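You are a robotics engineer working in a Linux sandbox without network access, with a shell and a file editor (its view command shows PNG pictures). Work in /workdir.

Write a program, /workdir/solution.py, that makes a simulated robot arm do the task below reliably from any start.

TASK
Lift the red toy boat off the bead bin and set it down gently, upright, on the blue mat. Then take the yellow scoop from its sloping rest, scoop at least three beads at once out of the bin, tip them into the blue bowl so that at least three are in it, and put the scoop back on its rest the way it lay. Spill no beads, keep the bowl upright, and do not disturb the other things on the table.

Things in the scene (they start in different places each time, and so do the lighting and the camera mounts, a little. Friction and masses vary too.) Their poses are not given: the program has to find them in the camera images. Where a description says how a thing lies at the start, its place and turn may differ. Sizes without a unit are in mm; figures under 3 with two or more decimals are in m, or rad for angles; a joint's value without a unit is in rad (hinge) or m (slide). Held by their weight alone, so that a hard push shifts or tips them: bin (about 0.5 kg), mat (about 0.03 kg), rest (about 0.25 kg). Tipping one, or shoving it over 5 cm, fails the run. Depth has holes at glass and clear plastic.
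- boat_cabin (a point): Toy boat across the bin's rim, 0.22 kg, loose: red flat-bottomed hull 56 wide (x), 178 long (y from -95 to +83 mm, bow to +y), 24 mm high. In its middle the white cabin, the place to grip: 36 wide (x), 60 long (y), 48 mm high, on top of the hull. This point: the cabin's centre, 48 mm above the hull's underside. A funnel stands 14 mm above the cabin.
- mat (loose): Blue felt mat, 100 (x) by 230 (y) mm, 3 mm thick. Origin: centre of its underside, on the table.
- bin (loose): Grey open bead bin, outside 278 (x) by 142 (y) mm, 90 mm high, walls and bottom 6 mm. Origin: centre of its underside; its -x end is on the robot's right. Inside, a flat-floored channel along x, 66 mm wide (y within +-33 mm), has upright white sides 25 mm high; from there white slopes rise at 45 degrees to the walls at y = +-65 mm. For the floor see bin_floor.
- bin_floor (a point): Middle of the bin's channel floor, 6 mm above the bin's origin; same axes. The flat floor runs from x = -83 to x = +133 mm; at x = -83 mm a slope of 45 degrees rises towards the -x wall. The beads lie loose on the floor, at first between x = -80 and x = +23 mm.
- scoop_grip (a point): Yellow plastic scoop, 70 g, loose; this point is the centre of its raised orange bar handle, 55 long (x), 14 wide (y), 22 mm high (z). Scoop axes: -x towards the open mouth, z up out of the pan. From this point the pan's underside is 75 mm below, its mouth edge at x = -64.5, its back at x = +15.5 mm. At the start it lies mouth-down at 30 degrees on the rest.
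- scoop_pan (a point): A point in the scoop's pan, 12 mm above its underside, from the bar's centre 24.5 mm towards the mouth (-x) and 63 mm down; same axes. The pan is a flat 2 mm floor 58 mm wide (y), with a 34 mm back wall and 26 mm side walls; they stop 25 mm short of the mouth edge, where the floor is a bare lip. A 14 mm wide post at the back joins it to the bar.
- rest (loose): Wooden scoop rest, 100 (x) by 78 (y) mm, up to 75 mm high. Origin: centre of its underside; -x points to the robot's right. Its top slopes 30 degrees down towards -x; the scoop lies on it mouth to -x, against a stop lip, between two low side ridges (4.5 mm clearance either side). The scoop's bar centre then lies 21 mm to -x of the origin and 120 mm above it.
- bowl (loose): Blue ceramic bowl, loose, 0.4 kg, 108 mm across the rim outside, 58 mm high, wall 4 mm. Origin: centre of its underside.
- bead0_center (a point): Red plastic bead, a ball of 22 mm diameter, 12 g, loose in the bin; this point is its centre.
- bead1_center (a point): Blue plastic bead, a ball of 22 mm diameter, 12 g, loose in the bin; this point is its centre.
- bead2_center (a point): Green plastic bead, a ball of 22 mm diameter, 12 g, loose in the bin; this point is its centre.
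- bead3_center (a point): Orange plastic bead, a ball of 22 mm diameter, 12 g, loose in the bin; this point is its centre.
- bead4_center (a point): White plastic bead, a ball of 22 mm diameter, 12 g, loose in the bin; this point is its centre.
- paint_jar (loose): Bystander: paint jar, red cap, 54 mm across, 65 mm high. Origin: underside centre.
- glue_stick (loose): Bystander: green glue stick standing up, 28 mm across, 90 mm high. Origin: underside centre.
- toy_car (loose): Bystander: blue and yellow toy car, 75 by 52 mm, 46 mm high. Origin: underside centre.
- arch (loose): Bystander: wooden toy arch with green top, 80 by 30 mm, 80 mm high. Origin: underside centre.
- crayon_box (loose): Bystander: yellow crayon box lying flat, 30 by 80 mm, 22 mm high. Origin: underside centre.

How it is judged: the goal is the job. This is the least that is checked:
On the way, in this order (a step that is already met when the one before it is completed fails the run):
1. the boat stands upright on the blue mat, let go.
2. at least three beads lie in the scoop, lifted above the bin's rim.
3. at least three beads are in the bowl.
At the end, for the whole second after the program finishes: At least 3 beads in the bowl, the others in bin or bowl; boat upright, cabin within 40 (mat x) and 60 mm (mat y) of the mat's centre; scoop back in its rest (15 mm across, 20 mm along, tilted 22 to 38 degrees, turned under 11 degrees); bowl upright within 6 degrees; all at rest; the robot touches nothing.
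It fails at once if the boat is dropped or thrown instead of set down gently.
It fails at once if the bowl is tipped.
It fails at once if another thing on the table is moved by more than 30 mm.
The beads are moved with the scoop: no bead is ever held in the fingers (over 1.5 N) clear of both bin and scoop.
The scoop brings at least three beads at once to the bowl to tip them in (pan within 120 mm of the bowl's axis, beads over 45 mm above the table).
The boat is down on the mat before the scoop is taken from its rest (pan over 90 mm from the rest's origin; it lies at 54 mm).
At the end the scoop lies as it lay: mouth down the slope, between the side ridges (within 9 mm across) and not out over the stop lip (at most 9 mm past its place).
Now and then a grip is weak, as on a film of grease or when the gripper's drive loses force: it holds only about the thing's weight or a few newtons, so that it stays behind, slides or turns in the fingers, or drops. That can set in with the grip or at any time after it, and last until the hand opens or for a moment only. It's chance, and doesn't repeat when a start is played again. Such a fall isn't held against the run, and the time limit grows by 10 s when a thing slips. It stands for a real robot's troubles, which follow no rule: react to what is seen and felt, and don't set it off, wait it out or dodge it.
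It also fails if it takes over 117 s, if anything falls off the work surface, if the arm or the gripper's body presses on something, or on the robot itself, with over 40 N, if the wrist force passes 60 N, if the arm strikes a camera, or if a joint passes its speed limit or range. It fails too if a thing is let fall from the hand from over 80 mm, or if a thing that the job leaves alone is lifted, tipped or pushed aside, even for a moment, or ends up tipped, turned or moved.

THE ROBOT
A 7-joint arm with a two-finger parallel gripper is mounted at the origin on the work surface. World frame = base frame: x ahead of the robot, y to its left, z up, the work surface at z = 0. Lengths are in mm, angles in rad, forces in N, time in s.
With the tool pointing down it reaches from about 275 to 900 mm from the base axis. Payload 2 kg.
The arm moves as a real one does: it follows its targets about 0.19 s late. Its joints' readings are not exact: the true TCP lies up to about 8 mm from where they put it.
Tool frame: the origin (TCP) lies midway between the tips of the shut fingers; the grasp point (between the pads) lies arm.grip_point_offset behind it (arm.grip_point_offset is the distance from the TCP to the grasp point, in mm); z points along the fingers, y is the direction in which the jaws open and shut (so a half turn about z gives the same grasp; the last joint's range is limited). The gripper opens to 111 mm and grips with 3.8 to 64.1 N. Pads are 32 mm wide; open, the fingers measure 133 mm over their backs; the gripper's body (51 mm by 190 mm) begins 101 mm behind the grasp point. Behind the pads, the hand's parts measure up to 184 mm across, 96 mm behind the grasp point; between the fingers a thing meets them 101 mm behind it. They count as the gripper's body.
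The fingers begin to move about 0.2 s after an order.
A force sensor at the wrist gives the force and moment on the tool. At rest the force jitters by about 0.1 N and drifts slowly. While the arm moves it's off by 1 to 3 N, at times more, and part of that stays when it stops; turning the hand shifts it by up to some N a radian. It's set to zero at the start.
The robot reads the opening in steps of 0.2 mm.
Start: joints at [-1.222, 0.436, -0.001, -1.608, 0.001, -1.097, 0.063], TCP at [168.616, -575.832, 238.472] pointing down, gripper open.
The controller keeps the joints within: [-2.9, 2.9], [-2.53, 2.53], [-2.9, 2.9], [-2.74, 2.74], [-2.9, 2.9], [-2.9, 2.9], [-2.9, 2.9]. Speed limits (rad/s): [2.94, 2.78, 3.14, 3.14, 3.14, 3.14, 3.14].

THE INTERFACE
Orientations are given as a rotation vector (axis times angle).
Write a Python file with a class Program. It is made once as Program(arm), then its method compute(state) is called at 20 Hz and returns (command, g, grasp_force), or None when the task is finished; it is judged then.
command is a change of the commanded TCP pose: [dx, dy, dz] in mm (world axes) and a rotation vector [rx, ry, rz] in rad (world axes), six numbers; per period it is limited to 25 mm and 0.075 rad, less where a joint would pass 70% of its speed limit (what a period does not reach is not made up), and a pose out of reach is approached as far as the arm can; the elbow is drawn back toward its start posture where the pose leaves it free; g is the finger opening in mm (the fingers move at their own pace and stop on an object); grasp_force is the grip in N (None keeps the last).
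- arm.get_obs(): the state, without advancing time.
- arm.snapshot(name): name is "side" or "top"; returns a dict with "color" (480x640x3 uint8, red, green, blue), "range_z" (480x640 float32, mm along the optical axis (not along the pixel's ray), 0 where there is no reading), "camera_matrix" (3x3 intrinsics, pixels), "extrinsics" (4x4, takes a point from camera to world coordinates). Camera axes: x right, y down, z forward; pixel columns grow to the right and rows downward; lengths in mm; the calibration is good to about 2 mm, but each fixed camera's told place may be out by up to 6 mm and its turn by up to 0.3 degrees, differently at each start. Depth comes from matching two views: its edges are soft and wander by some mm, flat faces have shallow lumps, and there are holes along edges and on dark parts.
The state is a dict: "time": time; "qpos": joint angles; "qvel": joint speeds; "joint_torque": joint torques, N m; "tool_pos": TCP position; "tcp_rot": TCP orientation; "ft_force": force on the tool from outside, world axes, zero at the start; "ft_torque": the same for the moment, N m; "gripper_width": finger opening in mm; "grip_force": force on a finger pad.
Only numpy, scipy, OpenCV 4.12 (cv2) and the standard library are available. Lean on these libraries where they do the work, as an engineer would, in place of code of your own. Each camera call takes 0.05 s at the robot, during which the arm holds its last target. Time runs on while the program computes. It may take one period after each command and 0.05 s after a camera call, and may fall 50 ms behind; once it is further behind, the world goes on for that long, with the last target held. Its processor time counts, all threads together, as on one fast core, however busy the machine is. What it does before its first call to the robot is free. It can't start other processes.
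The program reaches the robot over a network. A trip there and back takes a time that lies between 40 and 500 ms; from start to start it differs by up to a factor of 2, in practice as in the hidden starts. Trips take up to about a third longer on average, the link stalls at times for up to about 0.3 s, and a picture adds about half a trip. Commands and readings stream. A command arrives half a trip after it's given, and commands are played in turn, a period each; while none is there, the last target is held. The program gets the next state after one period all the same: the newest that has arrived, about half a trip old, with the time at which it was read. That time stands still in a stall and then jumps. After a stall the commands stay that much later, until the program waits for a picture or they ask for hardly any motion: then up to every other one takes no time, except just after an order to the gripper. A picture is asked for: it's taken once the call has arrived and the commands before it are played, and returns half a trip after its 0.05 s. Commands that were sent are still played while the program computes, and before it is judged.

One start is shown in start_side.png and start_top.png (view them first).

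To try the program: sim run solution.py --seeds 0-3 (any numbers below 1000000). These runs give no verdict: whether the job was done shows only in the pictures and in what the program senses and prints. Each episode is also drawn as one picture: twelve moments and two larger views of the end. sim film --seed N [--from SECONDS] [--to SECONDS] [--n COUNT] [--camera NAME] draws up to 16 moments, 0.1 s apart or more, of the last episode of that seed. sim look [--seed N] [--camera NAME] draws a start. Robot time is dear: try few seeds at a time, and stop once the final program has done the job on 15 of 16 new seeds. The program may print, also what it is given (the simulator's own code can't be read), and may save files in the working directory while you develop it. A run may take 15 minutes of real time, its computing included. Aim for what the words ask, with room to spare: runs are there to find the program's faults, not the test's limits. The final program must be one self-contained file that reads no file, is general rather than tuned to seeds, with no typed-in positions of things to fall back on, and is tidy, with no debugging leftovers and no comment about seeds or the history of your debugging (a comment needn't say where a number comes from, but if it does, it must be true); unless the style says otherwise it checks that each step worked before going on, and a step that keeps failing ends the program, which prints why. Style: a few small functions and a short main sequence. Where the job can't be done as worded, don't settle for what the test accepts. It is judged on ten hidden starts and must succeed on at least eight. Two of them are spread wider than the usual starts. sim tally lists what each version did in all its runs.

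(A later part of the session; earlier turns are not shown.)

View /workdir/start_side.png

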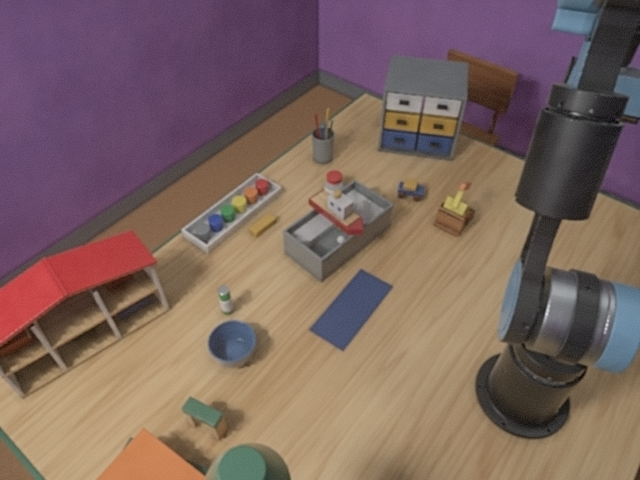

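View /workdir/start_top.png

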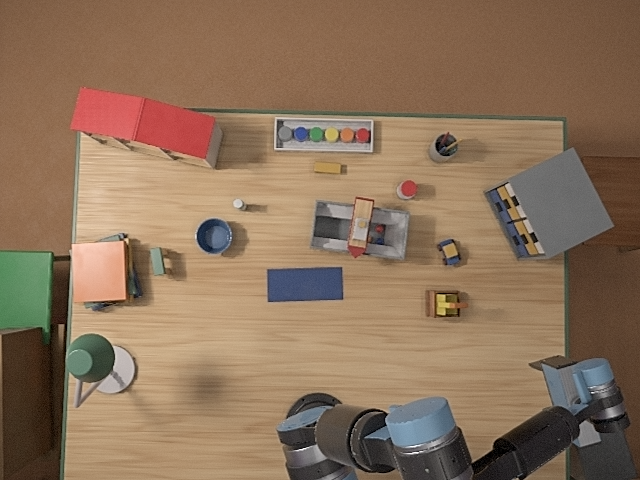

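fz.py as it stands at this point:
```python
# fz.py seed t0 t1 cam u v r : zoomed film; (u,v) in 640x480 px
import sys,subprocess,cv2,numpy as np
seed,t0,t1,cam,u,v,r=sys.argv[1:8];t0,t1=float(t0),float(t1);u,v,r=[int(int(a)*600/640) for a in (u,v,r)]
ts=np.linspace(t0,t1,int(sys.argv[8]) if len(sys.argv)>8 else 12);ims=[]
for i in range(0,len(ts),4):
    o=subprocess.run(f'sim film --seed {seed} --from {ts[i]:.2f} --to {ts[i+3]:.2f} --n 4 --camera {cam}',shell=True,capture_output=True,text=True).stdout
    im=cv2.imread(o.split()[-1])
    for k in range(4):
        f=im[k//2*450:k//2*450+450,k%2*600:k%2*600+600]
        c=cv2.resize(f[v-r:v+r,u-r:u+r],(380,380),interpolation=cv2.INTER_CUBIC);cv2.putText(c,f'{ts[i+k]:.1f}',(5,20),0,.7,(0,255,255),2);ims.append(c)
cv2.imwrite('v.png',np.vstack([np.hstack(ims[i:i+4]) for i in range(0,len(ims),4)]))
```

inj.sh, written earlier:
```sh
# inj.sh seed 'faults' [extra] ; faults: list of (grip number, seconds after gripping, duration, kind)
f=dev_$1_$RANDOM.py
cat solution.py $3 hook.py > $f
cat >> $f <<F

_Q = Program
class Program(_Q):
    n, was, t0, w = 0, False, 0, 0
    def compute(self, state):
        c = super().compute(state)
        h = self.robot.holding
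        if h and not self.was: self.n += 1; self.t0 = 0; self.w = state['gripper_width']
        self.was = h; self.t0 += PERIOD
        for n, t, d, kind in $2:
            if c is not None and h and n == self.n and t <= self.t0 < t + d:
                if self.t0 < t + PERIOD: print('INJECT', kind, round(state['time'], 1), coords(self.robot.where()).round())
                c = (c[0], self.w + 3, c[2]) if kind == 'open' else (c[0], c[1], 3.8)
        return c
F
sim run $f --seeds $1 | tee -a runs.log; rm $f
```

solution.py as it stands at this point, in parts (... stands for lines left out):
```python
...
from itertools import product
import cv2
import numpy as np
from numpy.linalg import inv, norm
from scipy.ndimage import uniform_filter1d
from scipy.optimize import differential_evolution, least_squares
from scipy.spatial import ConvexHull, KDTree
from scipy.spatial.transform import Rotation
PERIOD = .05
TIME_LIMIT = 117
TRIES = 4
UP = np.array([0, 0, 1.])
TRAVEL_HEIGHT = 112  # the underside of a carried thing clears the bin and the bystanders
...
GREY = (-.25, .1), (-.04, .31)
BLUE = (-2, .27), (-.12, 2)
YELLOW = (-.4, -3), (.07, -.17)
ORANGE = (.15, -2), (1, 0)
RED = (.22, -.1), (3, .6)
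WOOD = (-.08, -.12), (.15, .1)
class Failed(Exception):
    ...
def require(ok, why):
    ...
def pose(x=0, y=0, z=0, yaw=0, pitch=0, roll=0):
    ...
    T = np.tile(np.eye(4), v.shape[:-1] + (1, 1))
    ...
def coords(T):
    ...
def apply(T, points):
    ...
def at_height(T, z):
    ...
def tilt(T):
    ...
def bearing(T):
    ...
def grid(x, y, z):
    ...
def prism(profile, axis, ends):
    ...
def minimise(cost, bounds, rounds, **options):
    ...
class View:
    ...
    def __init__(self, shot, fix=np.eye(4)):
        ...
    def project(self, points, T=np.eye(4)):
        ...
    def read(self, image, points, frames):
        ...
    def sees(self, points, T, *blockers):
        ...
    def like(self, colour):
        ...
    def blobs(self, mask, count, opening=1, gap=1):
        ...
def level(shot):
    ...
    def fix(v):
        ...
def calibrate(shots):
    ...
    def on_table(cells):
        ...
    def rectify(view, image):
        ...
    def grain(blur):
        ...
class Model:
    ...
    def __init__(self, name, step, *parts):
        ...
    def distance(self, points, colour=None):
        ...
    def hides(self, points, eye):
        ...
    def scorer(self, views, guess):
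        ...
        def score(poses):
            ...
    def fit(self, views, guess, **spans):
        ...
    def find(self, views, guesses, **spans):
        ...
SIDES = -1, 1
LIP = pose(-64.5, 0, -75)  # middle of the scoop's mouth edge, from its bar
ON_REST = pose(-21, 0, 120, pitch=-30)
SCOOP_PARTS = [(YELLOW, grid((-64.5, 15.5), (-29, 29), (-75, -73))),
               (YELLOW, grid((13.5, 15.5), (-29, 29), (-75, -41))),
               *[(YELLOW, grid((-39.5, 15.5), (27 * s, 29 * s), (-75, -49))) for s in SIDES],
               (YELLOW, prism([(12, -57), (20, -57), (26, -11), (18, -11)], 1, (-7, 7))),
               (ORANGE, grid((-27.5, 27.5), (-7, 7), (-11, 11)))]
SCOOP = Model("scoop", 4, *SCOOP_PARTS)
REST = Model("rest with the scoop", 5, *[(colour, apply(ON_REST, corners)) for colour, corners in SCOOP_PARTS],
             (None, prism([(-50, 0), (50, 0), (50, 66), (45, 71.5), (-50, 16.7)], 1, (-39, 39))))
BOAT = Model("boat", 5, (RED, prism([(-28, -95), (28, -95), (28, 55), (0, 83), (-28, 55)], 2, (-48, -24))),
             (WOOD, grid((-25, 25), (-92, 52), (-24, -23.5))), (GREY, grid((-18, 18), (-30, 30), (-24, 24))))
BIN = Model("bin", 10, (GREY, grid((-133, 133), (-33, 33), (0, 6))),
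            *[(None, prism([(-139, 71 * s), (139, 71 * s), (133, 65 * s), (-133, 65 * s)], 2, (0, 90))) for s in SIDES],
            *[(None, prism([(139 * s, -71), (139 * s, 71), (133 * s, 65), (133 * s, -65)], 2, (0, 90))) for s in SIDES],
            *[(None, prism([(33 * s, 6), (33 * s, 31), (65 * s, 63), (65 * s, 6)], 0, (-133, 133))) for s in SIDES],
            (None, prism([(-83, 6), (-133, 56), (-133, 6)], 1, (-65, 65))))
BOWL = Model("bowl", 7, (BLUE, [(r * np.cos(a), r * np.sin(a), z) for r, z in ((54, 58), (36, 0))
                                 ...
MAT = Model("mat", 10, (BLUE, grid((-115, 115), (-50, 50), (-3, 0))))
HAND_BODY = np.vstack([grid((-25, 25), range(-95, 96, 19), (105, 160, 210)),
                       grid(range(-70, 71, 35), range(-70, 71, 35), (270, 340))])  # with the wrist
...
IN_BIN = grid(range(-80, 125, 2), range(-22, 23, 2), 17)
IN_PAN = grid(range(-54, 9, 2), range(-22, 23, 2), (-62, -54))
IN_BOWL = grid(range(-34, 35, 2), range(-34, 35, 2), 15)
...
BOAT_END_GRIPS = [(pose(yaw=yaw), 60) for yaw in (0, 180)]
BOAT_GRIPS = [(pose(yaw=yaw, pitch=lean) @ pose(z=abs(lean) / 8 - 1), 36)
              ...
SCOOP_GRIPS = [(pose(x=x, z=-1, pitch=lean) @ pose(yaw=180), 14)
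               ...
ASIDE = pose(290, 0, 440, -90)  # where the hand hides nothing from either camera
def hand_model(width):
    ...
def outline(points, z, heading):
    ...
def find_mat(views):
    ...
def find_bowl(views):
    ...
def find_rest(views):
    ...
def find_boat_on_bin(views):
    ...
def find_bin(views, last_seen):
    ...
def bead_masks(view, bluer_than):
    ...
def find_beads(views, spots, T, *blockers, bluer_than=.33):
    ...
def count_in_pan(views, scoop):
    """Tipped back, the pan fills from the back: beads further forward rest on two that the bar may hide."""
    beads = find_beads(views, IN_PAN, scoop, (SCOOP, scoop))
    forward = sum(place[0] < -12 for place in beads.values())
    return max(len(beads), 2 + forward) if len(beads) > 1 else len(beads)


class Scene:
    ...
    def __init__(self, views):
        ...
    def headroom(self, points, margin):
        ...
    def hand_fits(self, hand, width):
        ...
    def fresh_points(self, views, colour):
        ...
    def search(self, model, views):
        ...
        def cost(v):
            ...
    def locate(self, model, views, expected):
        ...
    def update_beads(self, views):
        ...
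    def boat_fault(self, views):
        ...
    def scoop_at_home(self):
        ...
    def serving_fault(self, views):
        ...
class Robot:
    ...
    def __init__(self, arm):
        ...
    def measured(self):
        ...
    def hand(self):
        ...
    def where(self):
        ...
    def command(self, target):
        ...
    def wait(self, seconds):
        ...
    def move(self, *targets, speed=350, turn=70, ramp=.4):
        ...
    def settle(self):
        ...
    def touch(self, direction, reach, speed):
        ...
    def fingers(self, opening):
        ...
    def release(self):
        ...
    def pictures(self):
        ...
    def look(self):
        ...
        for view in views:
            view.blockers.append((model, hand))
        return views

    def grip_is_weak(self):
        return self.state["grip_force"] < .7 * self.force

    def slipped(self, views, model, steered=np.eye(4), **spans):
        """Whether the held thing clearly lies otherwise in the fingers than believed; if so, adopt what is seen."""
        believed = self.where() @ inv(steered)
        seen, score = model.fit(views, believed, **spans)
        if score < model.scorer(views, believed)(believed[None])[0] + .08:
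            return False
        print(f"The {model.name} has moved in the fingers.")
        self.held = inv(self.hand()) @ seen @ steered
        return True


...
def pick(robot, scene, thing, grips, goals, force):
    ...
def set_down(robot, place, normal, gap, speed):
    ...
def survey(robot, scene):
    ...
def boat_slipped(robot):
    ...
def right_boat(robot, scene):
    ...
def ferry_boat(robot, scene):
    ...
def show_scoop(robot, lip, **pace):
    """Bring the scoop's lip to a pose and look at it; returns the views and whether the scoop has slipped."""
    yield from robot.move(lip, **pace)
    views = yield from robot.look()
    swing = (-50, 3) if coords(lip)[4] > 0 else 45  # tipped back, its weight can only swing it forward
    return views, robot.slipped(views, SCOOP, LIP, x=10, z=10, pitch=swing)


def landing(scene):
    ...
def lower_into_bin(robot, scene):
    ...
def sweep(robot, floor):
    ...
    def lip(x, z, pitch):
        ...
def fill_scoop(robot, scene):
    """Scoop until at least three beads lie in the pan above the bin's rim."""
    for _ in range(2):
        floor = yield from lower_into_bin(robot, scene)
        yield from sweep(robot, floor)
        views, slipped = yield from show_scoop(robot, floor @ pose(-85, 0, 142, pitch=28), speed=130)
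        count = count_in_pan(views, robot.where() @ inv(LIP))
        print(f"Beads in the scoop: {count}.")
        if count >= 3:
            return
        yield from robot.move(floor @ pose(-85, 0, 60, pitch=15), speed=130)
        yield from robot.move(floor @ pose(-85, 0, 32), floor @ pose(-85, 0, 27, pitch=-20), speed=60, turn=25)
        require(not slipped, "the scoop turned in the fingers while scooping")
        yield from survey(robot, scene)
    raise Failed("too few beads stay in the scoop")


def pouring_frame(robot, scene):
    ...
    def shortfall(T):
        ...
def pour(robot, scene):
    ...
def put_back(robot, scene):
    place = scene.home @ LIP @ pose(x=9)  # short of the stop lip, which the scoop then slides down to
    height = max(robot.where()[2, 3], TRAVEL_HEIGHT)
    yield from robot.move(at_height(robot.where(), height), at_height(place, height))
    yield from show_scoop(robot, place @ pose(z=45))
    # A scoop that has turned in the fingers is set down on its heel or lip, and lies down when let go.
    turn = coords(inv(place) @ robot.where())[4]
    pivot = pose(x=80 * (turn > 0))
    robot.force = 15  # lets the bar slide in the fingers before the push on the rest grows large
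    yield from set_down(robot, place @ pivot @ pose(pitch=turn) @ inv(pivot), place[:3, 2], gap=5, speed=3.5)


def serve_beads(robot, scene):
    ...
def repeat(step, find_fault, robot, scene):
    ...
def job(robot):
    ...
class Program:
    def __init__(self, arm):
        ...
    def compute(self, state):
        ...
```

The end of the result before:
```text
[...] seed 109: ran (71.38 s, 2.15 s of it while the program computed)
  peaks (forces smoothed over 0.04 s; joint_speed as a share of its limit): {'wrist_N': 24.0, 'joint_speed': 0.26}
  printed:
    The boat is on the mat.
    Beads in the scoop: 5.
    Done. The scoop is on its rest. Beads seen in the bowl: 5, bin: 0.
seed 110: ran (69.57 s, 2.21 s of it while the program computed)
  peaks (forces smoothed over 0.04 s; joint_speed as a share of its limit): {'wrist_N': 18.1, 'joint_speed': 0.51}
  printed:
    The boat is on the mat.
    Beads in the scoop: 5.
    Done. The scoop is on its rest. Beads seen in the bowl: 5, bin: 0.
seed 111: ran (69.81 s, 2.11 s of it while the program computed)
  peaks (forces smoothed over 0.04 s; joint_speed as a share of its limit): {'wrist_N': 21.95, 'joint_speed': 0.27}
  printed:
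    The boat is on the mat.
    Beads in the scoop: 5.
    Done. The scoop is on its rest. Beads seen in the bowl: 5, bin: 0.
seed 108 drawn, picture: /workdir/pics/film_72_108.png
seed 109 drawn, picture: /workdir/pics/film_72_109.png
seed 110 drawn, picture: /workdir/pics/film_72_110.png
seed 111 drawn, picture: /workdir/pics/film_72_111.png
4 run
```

```bash
cd /workdir && sim film --seed 106 --from 60 --to 76 --n 4 --camera top
```

View /workdir/pics/film_68_106.png

```text
picture: /workdir/pics/part_16_106.png
```

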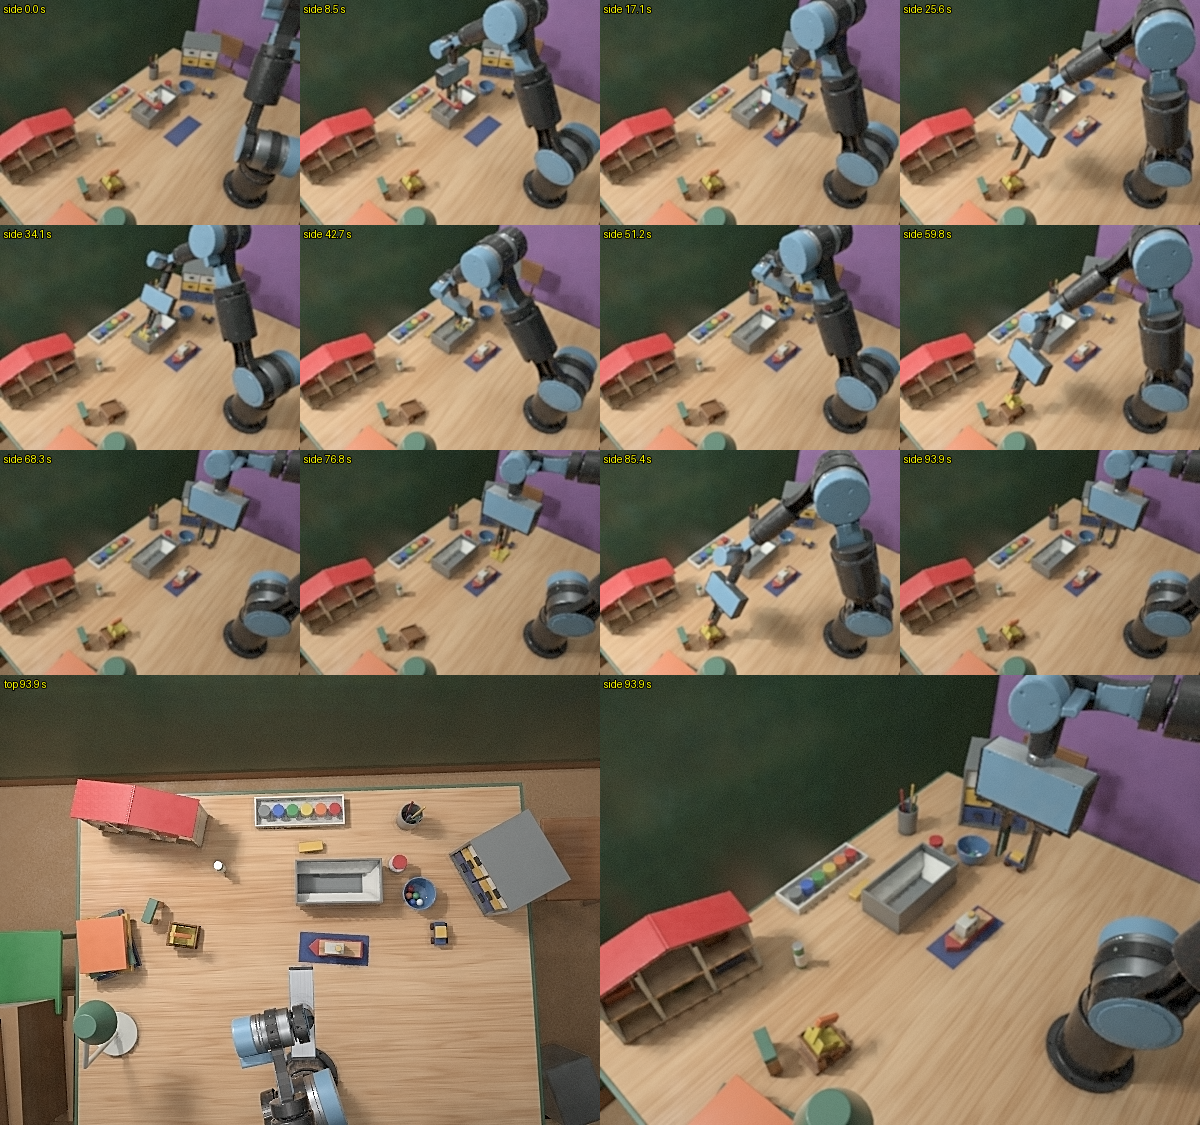

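```bash
cd /workdir && python fz.py 106 60.5 66 side 243 398 45 12; cp v.png v2.png; python fz.py 106 59 68 top 195 272 32 4; python -c "
import cv2,numpy as np
cv2.imwrite('v.png',np.vstack([cv2.imread('v2.png'),cv2.imread('v.png')]))"
```

View /workdir/v.png

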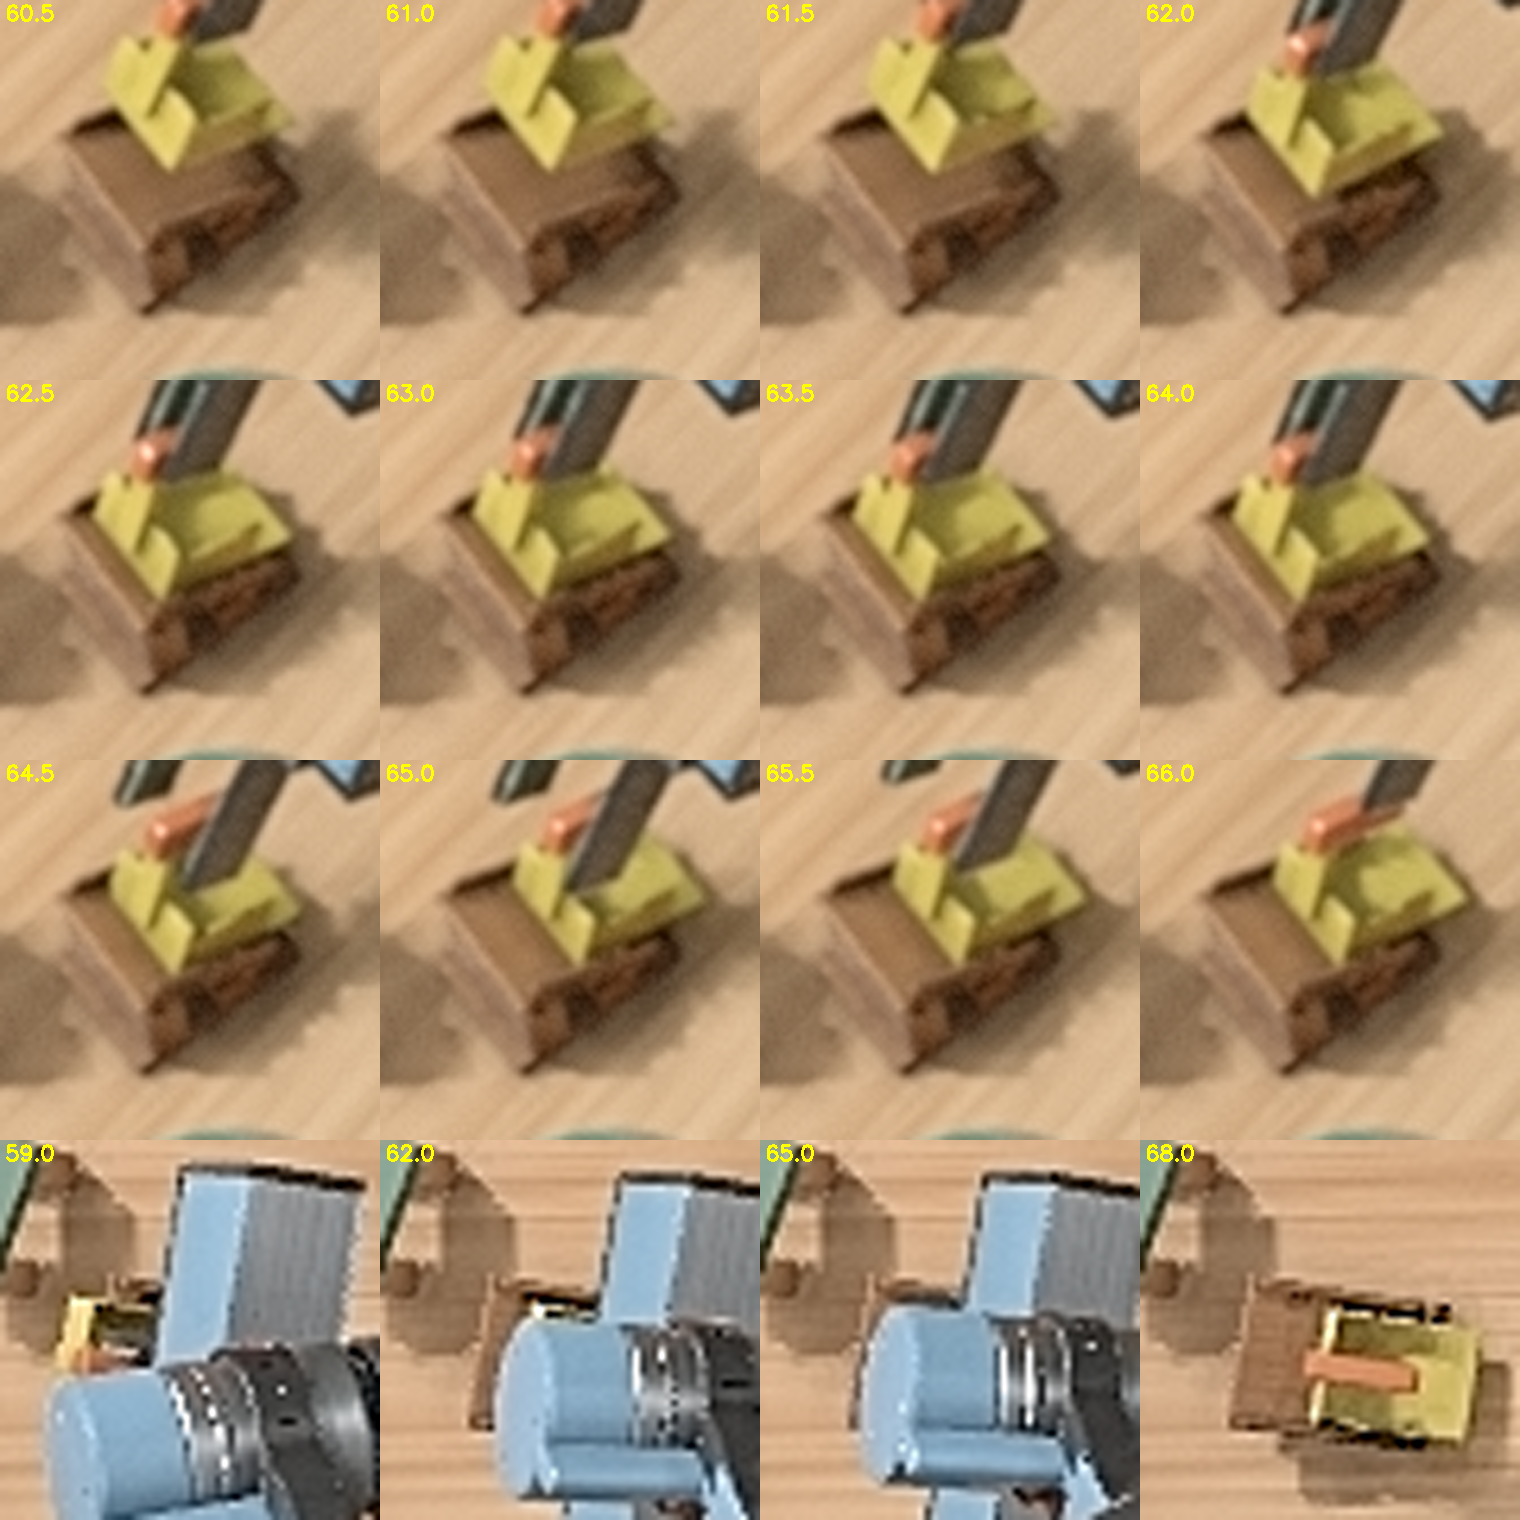

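```bash
cd /workdir && python - <<'E'
s=open('solution.py').read()
def rep(a,b):
    global s
    assert s.count(a)==1,a
    s=s.replace(a,b)
rep('''    def slipped(self, views, model, steered=np.eye(4), **spans):
        """Whether the held thing clearly lies otherwise in the fingers than believed; if so, adopt what is seen."""''','''    def slipped(self, views, model, steered=np.eye(4), doubt=.08, **spans):
        """Whether another pose of the held thing outscores the believed one beyond doubt; if so, adopt it."""''')
rep('(believed[None])[0] + .08:','(believed[None])[0] + doubt:')
rep('''    swing = (-50, 3) if coords(lip)[4] > 0 else 45  # tipped back, its weight can only swing it forward
    return views, robot.slipped(views, SCOOP, LIP, x=10, z=10, pitch=swing)
''','''    # Tipped back it is seen less well, but its weight can then only swing it forward.
    doubt, swing = (.08, (-50, 3)) if coords(lip)[4] > 0 else (.05, 45)
    return views, robot.slipped(views, SCOOP, LIP, doubt, x=10, z=10, pitch=swing)
''')
rep('''    # A scoop that has turned in the fingers is set down on its heel or lip, and lies down when let go.
    turn = coords(inv(place) @ robot.where())[4]
''','''    # Lip first, so that it cannot skip the stop; heel first only if it has turned that way in the fingers.
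    turn = coords(inv(place) @ robot.where())[4] - 4
''')
open('solution.py','w').write(s)
E
(bash inj.sh 106 "[]" > o1 2>&1 & bash inj.sh 42 "[(2,27,99,'weak')]" > o2 2>&1 & wait); cat o1 o2 | grep -v "beads {"
```

```text
seed 106: ran (85.93 s, 3.16 s of it while the program computed)
  peaks (forces smoothed over 0.04 s; joint_speed as a share of its limit): {'wrist_N': 18.1, 'joint_speed': 0.32}
  printed:
    rec 10167
    0.0 found mat [ 413.3  -104.58    3.     84.85    0.      0.  ]
    0.0 found bowl [ 581.08 -385.98    0.      0.      0.      0.  ]
    0.0 found boat [634.94 -96.42 138.    81.77   0.     0.  ]
    0.0 found rest with the scoop [472.38 391.23   0.    79.93   0.     0.  ]
    5.1 hand [ 1.16 -0.4  -1.25] 0.54
    9.2 hand [ 0.57 -0.7  -0.51] 0.54
    9.2 boat [-0.91 -1.17 -1.64  0.    0.   -0.18] 0.8 -0.0
    12.9 hand [ 3.16 -1.05 -0.84] 0.53
    12.9 boat [0.51 3.94 3.73 0.   0.   0.1 ] 0.81 0.03
    18.0 touch after 8.94 of 21.0
    22.0 found bin [ 627.9  -121.49   -0.22   89.06    0.      0.  ]
    22.0 boat [ 1.97  2.08 -0.18  0.1   0.13 -1.2 ] 0.82 0.02
    The boat is on the mat.
    25.7 hand [ 2.04  0.62 -2.72] 0.58
    serve_beads: it slipped out of the fingers.
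    33.4 found bin [ 627.85 -121.87   -0.37   88.94    0.      0.  ]
    33.4 scoop [-2.79  2.12 -1.4   0.14 -1.81 -0.69] 0.83 0.03
    Not done yet: fewer than three beads are in the bowl.
    37.2 hand [ 1.38  0.79 -1.93] 0.58
    43.7 hand [ 2.29 -1.29 -1.59] 0.62
    43.7 scoop [-0.91  0.    0.13  0.    0.25 -0.  ] 0.79 0.0
    49.9 touch after 7.53 of 15.0
    61.3 hand [ 1.72 -1.26 -2.14] 0.61
    61.3 scoop [-0.23  0.    8.55  0.    3.62 -0.  ] 0.7 0.04
    Beads in the scoop: 6.
    61.3 pour [ 581.08 -385.98    0.     90.      0.      0.  ]
    64.2 hand [ 2.65  0.5  -0.19] 0.59
    64.2 scoop [-3.41  0.    4.84 -0.   -0.2   0.  ] 0.7 0.02
    73.4 hand [ 1.98  0.57 -2.95] 0.6
    73.4 scoop [-0.3   0.    0.11  0.   -0.88  0.  ] 0.76 0.0
    79.2 touch after 9.36 of 15.0
    83.3 found bin [ 628.81 -121.81   -0.69   89.6     0.      0.  ]
    83.3 scoop [-2.43 -0.17 -1.59  0.1  -1.42 -0.  ] 0.84 0.01
    Done. The scoop is on its rest. Beads seen in the bowl: 5, bin: 0.
seed 106 drawn, picture: /workdir/pics/film_74_106.png
1 run
seed 42: ran (71.19 s, 2.25 s of it while the program computed)
  peaks (forces smoothed over 0.04 s; joint_speed as a share of its limit): {'wrist_N': 18.2, 'joint_speed': 0.49}
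  printed:
    rec 10166
    0.0 found mat [428.36  61.31   3.    94.78   0.     0.  ]
    0.0 found bowl [451.67 321.93   0.     0.     0.     0.  ]
    0.0 found boat [588.88  70.7  138.    99.7    0.     0.  ]
    0.0 found rest with the scoop [ 429.49 -196.34    0.     85.67    0.      0.  ]
    4.8 hand [2.52 3.73 4.11] 0.55
    8.7 hand [2.18 3.25 2.61] 0.52
    8.7 boat [-1.27 -1.69  0.2  -0.    0.    2.93] 0.78 0.02
    12.3 hand [3.7  3.32 2.55] 0.56
    12.3 boat [1.06 4.08 6.84 0.   0.   2.96] 0.82 0.05
    17.3 touch after 10.41 of 21.0
    21.1 found bin [591.02  96.71   0.86  93.5    0.     0.  ]
    21.1 boat [ 1.56  2.58  1.56  0.5  -0.08  2.07] 0.82 0.03
    The boat is on the mat.
    24.4 hand [3.37 0.09 2.29] 0.58
    30.5 hand [4.15 2.5  1.92] 0.6
    30.5 scoop [-0.05  0.    0.1   0.   -2.99  0.  ] 0.72 0.02
    36.4 touch after 7.89 of 15.0
    47.7 hand [2.39 2.26 0.42] 0.58
    47.7 scoop [ 0.22  0.    9.12  0.   -3.88  0.  ] 0.61 0.04
    Beads in the scoop: 5.
    47.7 pour [451.67 321.93   0.    87.74   0.     0.  ]
    51.3 hand [ 0.65  2.81 -1.42] 0.6
    51.3 scoop [4.66 0.   1.16 0.   0.01 0.  ] 0.68 0.05
    INJECT weak 56.6 [451. 316.  81.  88. -33.   0.]
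    59.8 hand [3.42 1.5  4.18] 0.6
    59.8 scoop [ 0.58  0.    2.07  0.   -1.11  0.  ] 0.69 0.01
    65.2 touch after 9.09 of 15.0
    68.9 found bin [591.48  93.74  -0.04  93.13   0.     0.  ]
    68.9 scoop [ 2.55 -1.11  2.7   0.29 -0.56  0.19] 0.75 0.02
    Done. The scoop is on its rest. Beads seen in the bowl: 5, bin: 0.
seed 42 drawn, picture: /workdir/pics/film_73_42.png
1 run
```

```bash
cd /workdir && python - <<'E'
s=open('solution.py').read()
def rep(a,b):
    global s
    assert s.count(a)==1,a
    s=s.replace(a,b)
rep('''    """Tipped back, the pan fills from the back: beads further forward rest on two that the bar may hide."""
    beads = find_beads(views, IN_PAN, scoop, (SCOOP, scoop))
    forward = sum(place[0] < -12 for place in beads.values())
    return max(len(beads), 2 + forward) if len(beads) > 1 else len(beads)
''','''    """The least number of beads in the tipped-back pan: one in the second row rests on two that the bar may hide."""
    beads = find_beads(views, IN_PAN, scoop, (SCOOP, scoop))
    second_row = any(place[0] < -12 for place in beads.values())
    return 3 if len(beads) == 2 and second_row else len(beads)
''')
rep('Beads in the scoop: {count}.','Beads in the scoop: at least {count}.')
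open('solution.py','w').write(s)
E
awk 'length>120{print FILENAME": "FNR}' solution.py; md5sum solution.py; sim run solution.py --seeds 112-115 | tee final.log | grep -v drawn;  sim run solution.py --seeds 116-119 | tee -a final.log | grep -v drawn
```

```text
cc12aef4d1c13016883d235fcc445481  solution.py
seed 112: ran (67.97 s, 2.55 s of it while the program computed)
  peaks (forces smoothed over 0.04 s; joint_speed as a share of its limit): {'wrist_N': 22.46, 'joint_speed': 0.35}
  printed:
    The boat is on the mat.
    Beads in the scoop: at least 4.
    Done. The scoop is on its rest. Beads seen in the bowl: 5, bin: 0.
seed 113: ran (72.49 s, 2.43 s of it while the program computed)
  peaks (forces smoothed over 0.04 s; joint_speed as a share of its limit): {'wrist_N': 18.67, 'joint_speed': 0.4}
  printed:
    The boat is on the mat.
    Beads in the scoop: at least 4.
    The scoop has moved in the fingers.
    Done. The scoop is on its rest. Beads seen in the bowl: 5, bin: 0.
seed 114: ran (70.03 s, 2.85 s of it while the program computed)
  peaks (forces smoothed over 0.04 s; joint_speed as a share of its limit): {'wrist_N': 15.78, 'joint_speed': 0.33}
  printed:
    The boat is on the mat.
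    Beads in the scoop: at least 4.
    Done. The scoop is on its rest. Beads seen in the bowl: 4, bin: 1.
seed 115: ran (76.59 s, 2.01 s of it while the program computed)
  peaks (forces smoothed over 0.04 s; joint_speed as a share of its limit): {'wrist_N': 21.92, 'joint_speed': 0.41}
  printed:
    The boat is on the mat.
    Beads in the scoop: at least 5.
    Done. The scoop is on its rest. Beads seen in the bowl: 3, bin: 0.
4 run
seed 116: ran (105.51 s, 5.58 s of it while the program computed)
  peaks (forces smoothed over 0.04 s; joint_speed as a share of its limit): {'wrist_N': 22.2, 'joint_speed': 0.43}
  printed:
    The boat is on the mat.
    Beads in the scoop: at least 5.
    Not done yet: the scoop does not lie on its rest as it did.
    Done. The scoop is on its rest. Beads seen in the bowl: 5, bin: 0.
seed 117: ran (104.43 s, 3.59 s of it while the program computed)
  peaks (forces smoothed over 0.04 s; joint_speed as a share of its limit): {'wrist_N': 19.4, 'joint_speed': 0.42}
  printed:
    The boat has moved in the fingers.
    Setting the boat back for a new grip.
    Not done yet: the boat does not stand upright on the mat.
    The boat has moved in the fingers.
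    Setting the boat back for a new grip.
    Not done yet: the boat does not stand upright on the mat.
    The boat is on the mat.
    Beads in the scoop: at least 4.
    Done. The scoop is on its rest. Beads seen in the bowl: 5, bin: 0.
seed 118: ran (69.92 s, 2.33 s of it while the program computed)
  peaks (forces smoothed over 0.04 s; joint_speed as a share of its limit): {'wrist_N': 21.68, 'joint_speed': 0.43}
  printed:
    The boat is on the mat.
    Beads in the scoop: at least 4.
    Done. The scoop is on its rest. Beads seen in the bowl: 4, bin: 1.
seed 119: ran (75.78 s, 2.29 s of it while the program computed)
  peaks (forces smoothed over 0.04 s; joint_speed as a share of its limit): {'wrist_N': 21.92, 'joint_speed': 0.48}
  printed:
    The boat is on the mat.
    Beads in the scoop: at least 5.
    Done. The scoop is on its rest. Beads seen in the bowl: 5, bin: 0.
4 run
```

```bash
cd /workdir && grep drawn final.log; cat > ends.py <<'E'
import sys,re,cv2,numpy as np
L=dict(re.findall(r'seed (\d+) drawn, picture: (\S+)',open('final.log').read()));ims=[]
for s in sys.argv[1:]:
    im=cv2.imread(L[s])[675:];c=cv2.resize(im[150:320,120:490],None,fx=2.1,fy=2.1,interpolation=2);cv2.putText(c,s,(5,24),0,.8,(0,255,255),2);ims.append(c)
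cv2.imwrite('v.png',np.vstack([np.hstack(ims[i:i+2]) for i in range(0,len(ims),2)]))
E
python ends.py 112 113 114 115 116 117 118 119
```

View /workdir/v.png

```text
seed 112 drawn, picture: /workdir/pics/film_78_112.png
seed 113 drawn, picture: /workdir/pics/film_78_113.png
seed 114 drawn, picture: /workdir/pics/film_78_114.png
seed 115 drawn, picture: /workdir/pics/film_78_115.png
seed 116 drawn, picture: /workdir/pics/film_82_116.png
seed 117 drawn, picture: /workdir/pics/film_82_117.png
seed 118 drawn, picture: /workdir/pics/film_82_118.png
seed 119 drawn, picture: /workdir/pics/film_82_119.png
```

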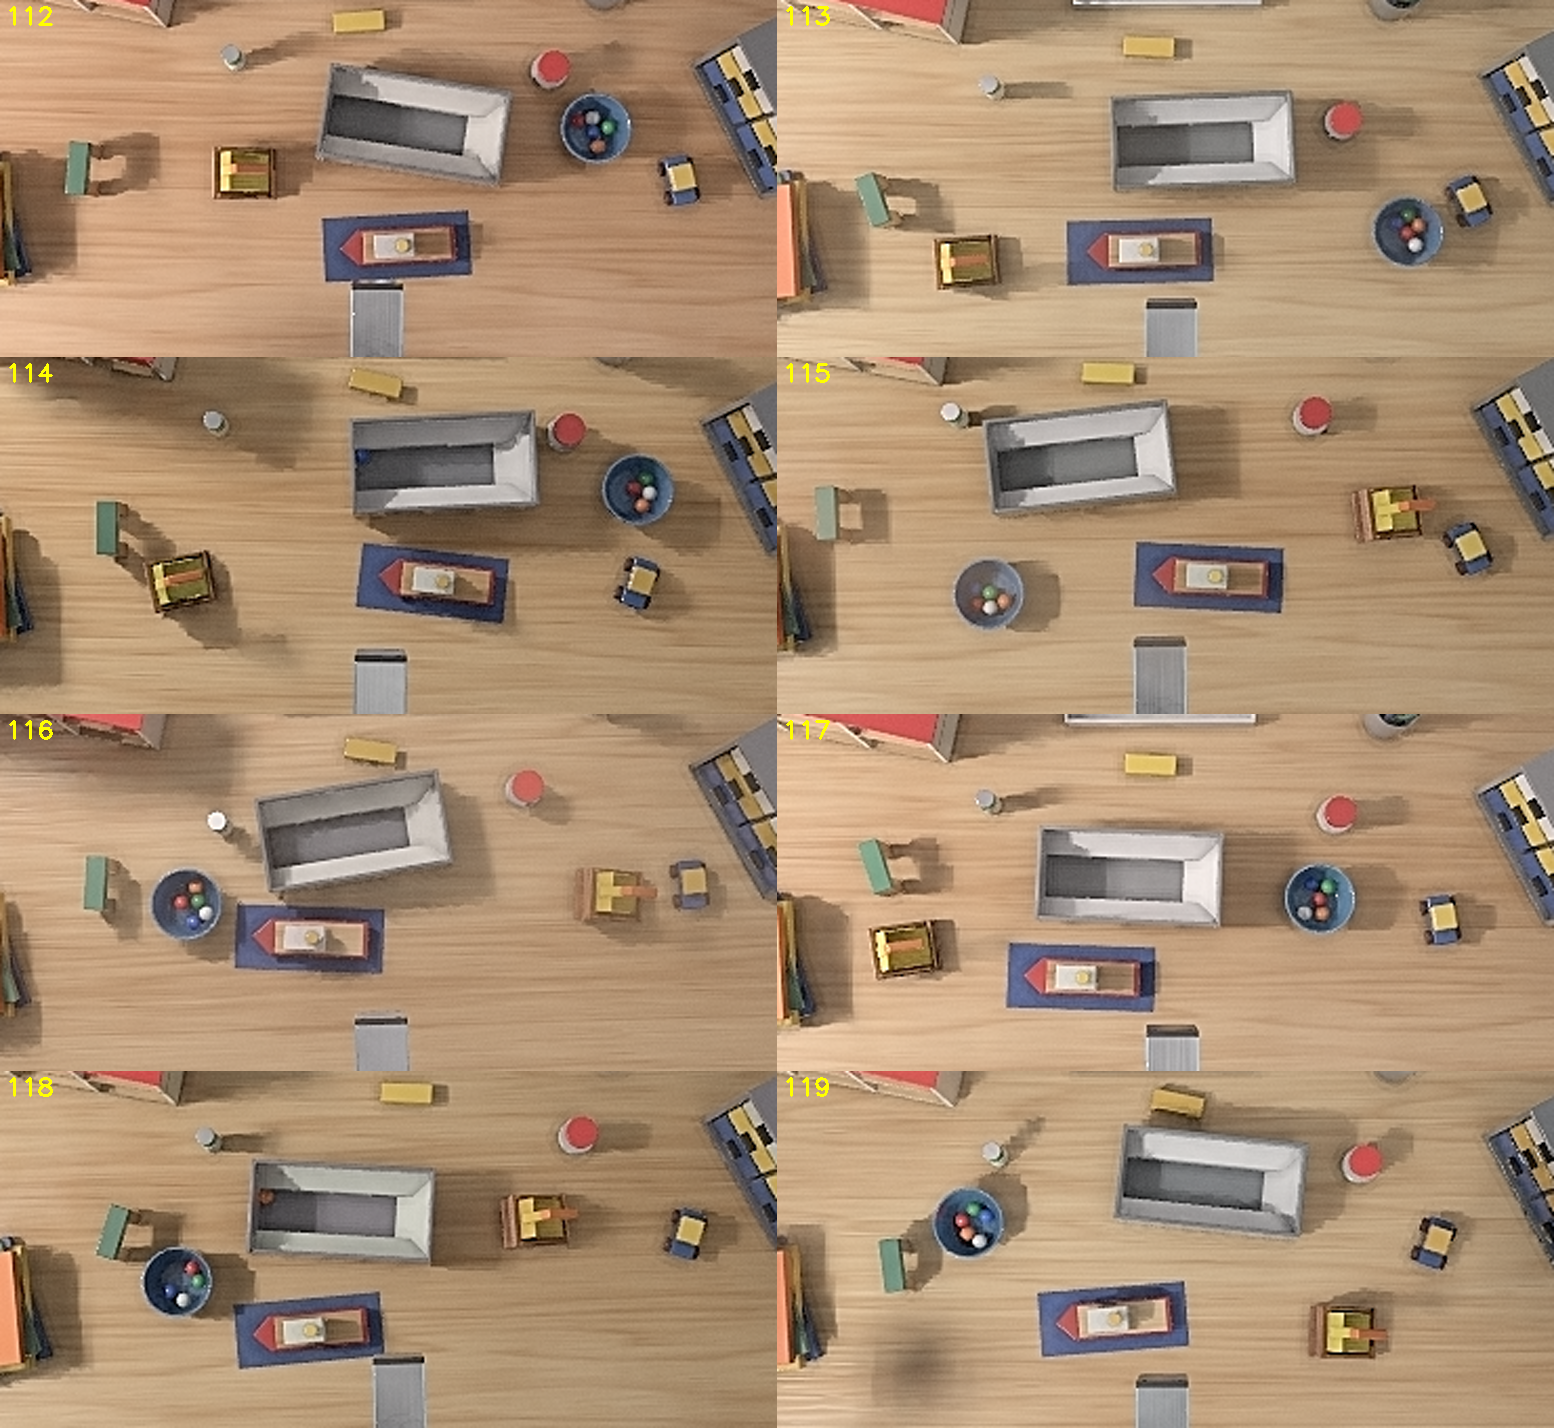

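```bash
cd /workdir && python fz.py 115 72 75.5 side 255 395 45 4; cp v.png a.png; python fz.py 116 66 84 side 455 215 45 8; cp v.png b.png;  python fz.py 117 8 10.4 side 305 225 50 4; cp v.png c.png; python -c "
import cv2,numpy as np
cv2.imwrite('v.png',np.vstack([cv2.imread(x+'.png') for x in 'abc']))"; (bash inj.sh 116 "[]" > o1 2>&1 & bash inj.sh 117 "[]" > o2 2>&1 & wait); cat o1 o2 | grep -v "beads {"
```

View /workdir/v.png

```text
seed 116: ran (77.56 s, 3.03 s of it while the program computed)
  peaks (forces smoothed over 0.04 s; joint_speed as a share of its limit): {'wrist_N': 22.55, 'joint_speed': 0.42}
  printed:
    rec 30619
    0.0 found mat [464.48 106.49   3.    86.1    0.     0.  ]
    0.0 found bowl [521.18 286.54   0.     0.     0.     0.  ]
    0.0 found boat [624.36  32.6  138.    98.91   0.     0.  ]
    0.0 found rest with the scoop [ 516.47 -360.88    0.     85.99    0.      0.  ]
    5.0 hand [ 2.79  2.35 -4.68] 0.53
    9.2 hand [ 2.07  3.38 -3.42] 0.51
    9.2 boat [-2.06 -2.69 -6.    0.    0.    1.95] 0.79 0.02
    13.3 hand [ 1.63  5.26 -0.96] 0.56
    13.3 boat [-0.74  7.42  3.32 -0.    0.   -1.87] 0.84 0.05
    18.1 touch after 5.52 of 21.0
    22.0 found bin [623.49  32.8   -0.46  97.54   0.     0.  ]
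    22.0 boat [ 2.39  3.63 -0.62  0.47  0.14  1.01] 0.82 0.04
    The boat is on the mat.
    26.2 hand [ 1.6  -0.16  0.86] 0.59
    33.1 hand [ 3.14  4.18 -0.95] 0.58
    33.1 scoop [-2.6   0.    1.57 -0.   -3.49 -0.  ] 0.78 0.01
    39.9 touch after 8.73 of 15.0
    51.3 hand [ 3.01  4.52 -1.89] 0.6
    51.3 scoop [-2.15  0.   10.53  0.    3.47 -0.  ] 0.64 0.02
    Beads in the scoop: at least 5.
    51.3 pour [521.18 286.54   0.   104.4    0.     0.  ]
    55.3 hand [ 0.15  6.77 -3.62] 0.62
    55.3 scoop [-2.21  0.    3.57  0.   -2.27  0.  ] 0.71 0.02
    64.2 hand [1.8  0.47 1.25] 0.58
    64.2 scoop [-1.18 -0.    2.09 -0.   -2.17  0.  ] 0.71 0.01
    69.4 touch after 6.12 of 15.0
    73.8 found bin [623.84  32.03  -0.41  97.73   0.     0.  ]
    73.8 scoop [-1.55 -1.62  1.22 -0.23 -2.44 -0.55] 0.71 0.03
    73.8 scoop [ 0.39 -0.08  0.07  0.15  0.27  0.14] 0.71 0.0
    73.8 scoop [-17.27   7.3    7.59  11.16 -17.86 -15.39] 0.44 0.04
    73.8 scoop [-11.19  18.64  -3.83 -13.31  -2.94 -14.59] 0.6 0.17
    73.8 scoop [ 16.41  17.99  -2.49 -13.7    4.11  -2.07] 0.62 0.2
    73.8 found scoop [ 516.58 -383.61  120.55   85.9   -32.16   -0.36]
    Done. The scoop is on its rest. Beads seen in the bowl: 5, bin: 0.
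seed 116 drawn, picture: /workdir/pics/film_84_116.png
1 run
seed 117: ran (87.99 s, 2.7 s of it while the program computed)
  peaks (forces smoothed over 0.04 s; joint_speed as a share of its limit): {'wrist_N': 16.13, 'joint_speed': 0.42}
  printed:
    rec 30618
    0.0 found mat [429.68 128.18   3.    87.56   0.     0.  ]
    0.0 found bowl [ 547.39 -240.11    0.      0.      0.      0.  ]
    0.0 found boat [589.08  52.15 138.    84.     0.     0.  ]
    0.0 found rest with the scoop [474.37 398.79   0.    99.01   0.     0.  ]
    5.7 hand [ 3.35  2.84 -8.23] 0.48
    9.8 hand [  4.24   1.11 -10.4 ] 0.47
    9.8 boat [ 4.56  5.6   1.62 -0.    0.   -0.47] 0.81 0.11
    The boat has moved in the fingers.
    Setting the boat back for a new grip.
    13.2 touch after 3.16 of 13.0
    17.6 found bin [581.62  53.86  -2.55  87.6    0.     0.  ]
    17.6 boat [-0.45  0.13 -1.06 -0.44  0.31 -0.6 ] 0.78 0.0
    Not done yet: the boat does not stand upright on the mat.
    21.4 hand [ 2.77  2.91 -7.23] 0.49
    25.5 hand [ 3.77  2.6  -9.45] 0.47
    25.5 boat [ 3.54  1.64  4.56  0.    0.   -0.84] 0.8 0.02
    29.0 hand [ 2.73  7.74 -3.14] 0.52
    29.0 boat [-1.41  3.03  3.8  -0.    0.   -0.69] 0.77 0.01
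    33.5 touch after 5.85 of 21.0
    37.3 found bin [581.19  52.73  -0.06  87.56   0.     0.  ]
    37.3 boat [-0.96  1.16  2.88 -0.39 -2.   -2.8 ] 0.8 0.01
    The boat is on the mat.
    41.2 hand [ 1.72  6.96 -5.46] 0.56
    46.9 hand [ 1.97  6.72 -4.14] 0.59
    46.9 scoop [-5.07  0.   -1.91 -0.   -3.39  0.  ] 0.8 0.02
    52.3 touch after 4.49 of 15.0
    63.8 hand [ 1.82  5.18 -5.2 ] 0.65
    63.8 scoop [-3.8   0.    0.62 -0.    1.01  0.  ] 0.69 0.04
    Beads in the scoop: at least 4.
    63.8 pour [ 547.39 -240.11    0.     90.      0.      0.  ]
    67.1 hand [ 2.95  6.73 -4.09] 0.6
    67.1 scoop [-5.22  0.    1.4  -0.   -1.67 -0.  ] 0.7 0.02
    76.3 hand [ 1.78  7.06 -5.51] 0.57
    76.3 scoop [-2.71  0.   -1.08 -0.   -2.16  0.  ] 0.79 0.01
    81.2 touch after 5.78 of 15.0
    85.2 found bin [581.33  48.28  -1.64  87.34   0.     0.  ]
    85.2 scoop [-3.87 -2.03 -1.77  1.95 -2.41  0.62] 0.83 0.02
    Done. The scoop is on its rest. Beads seen in the bowl: 5, bin: 0.
seed 117 drawn, picture: /workdir/pics/film_83_117.png
1 run
```

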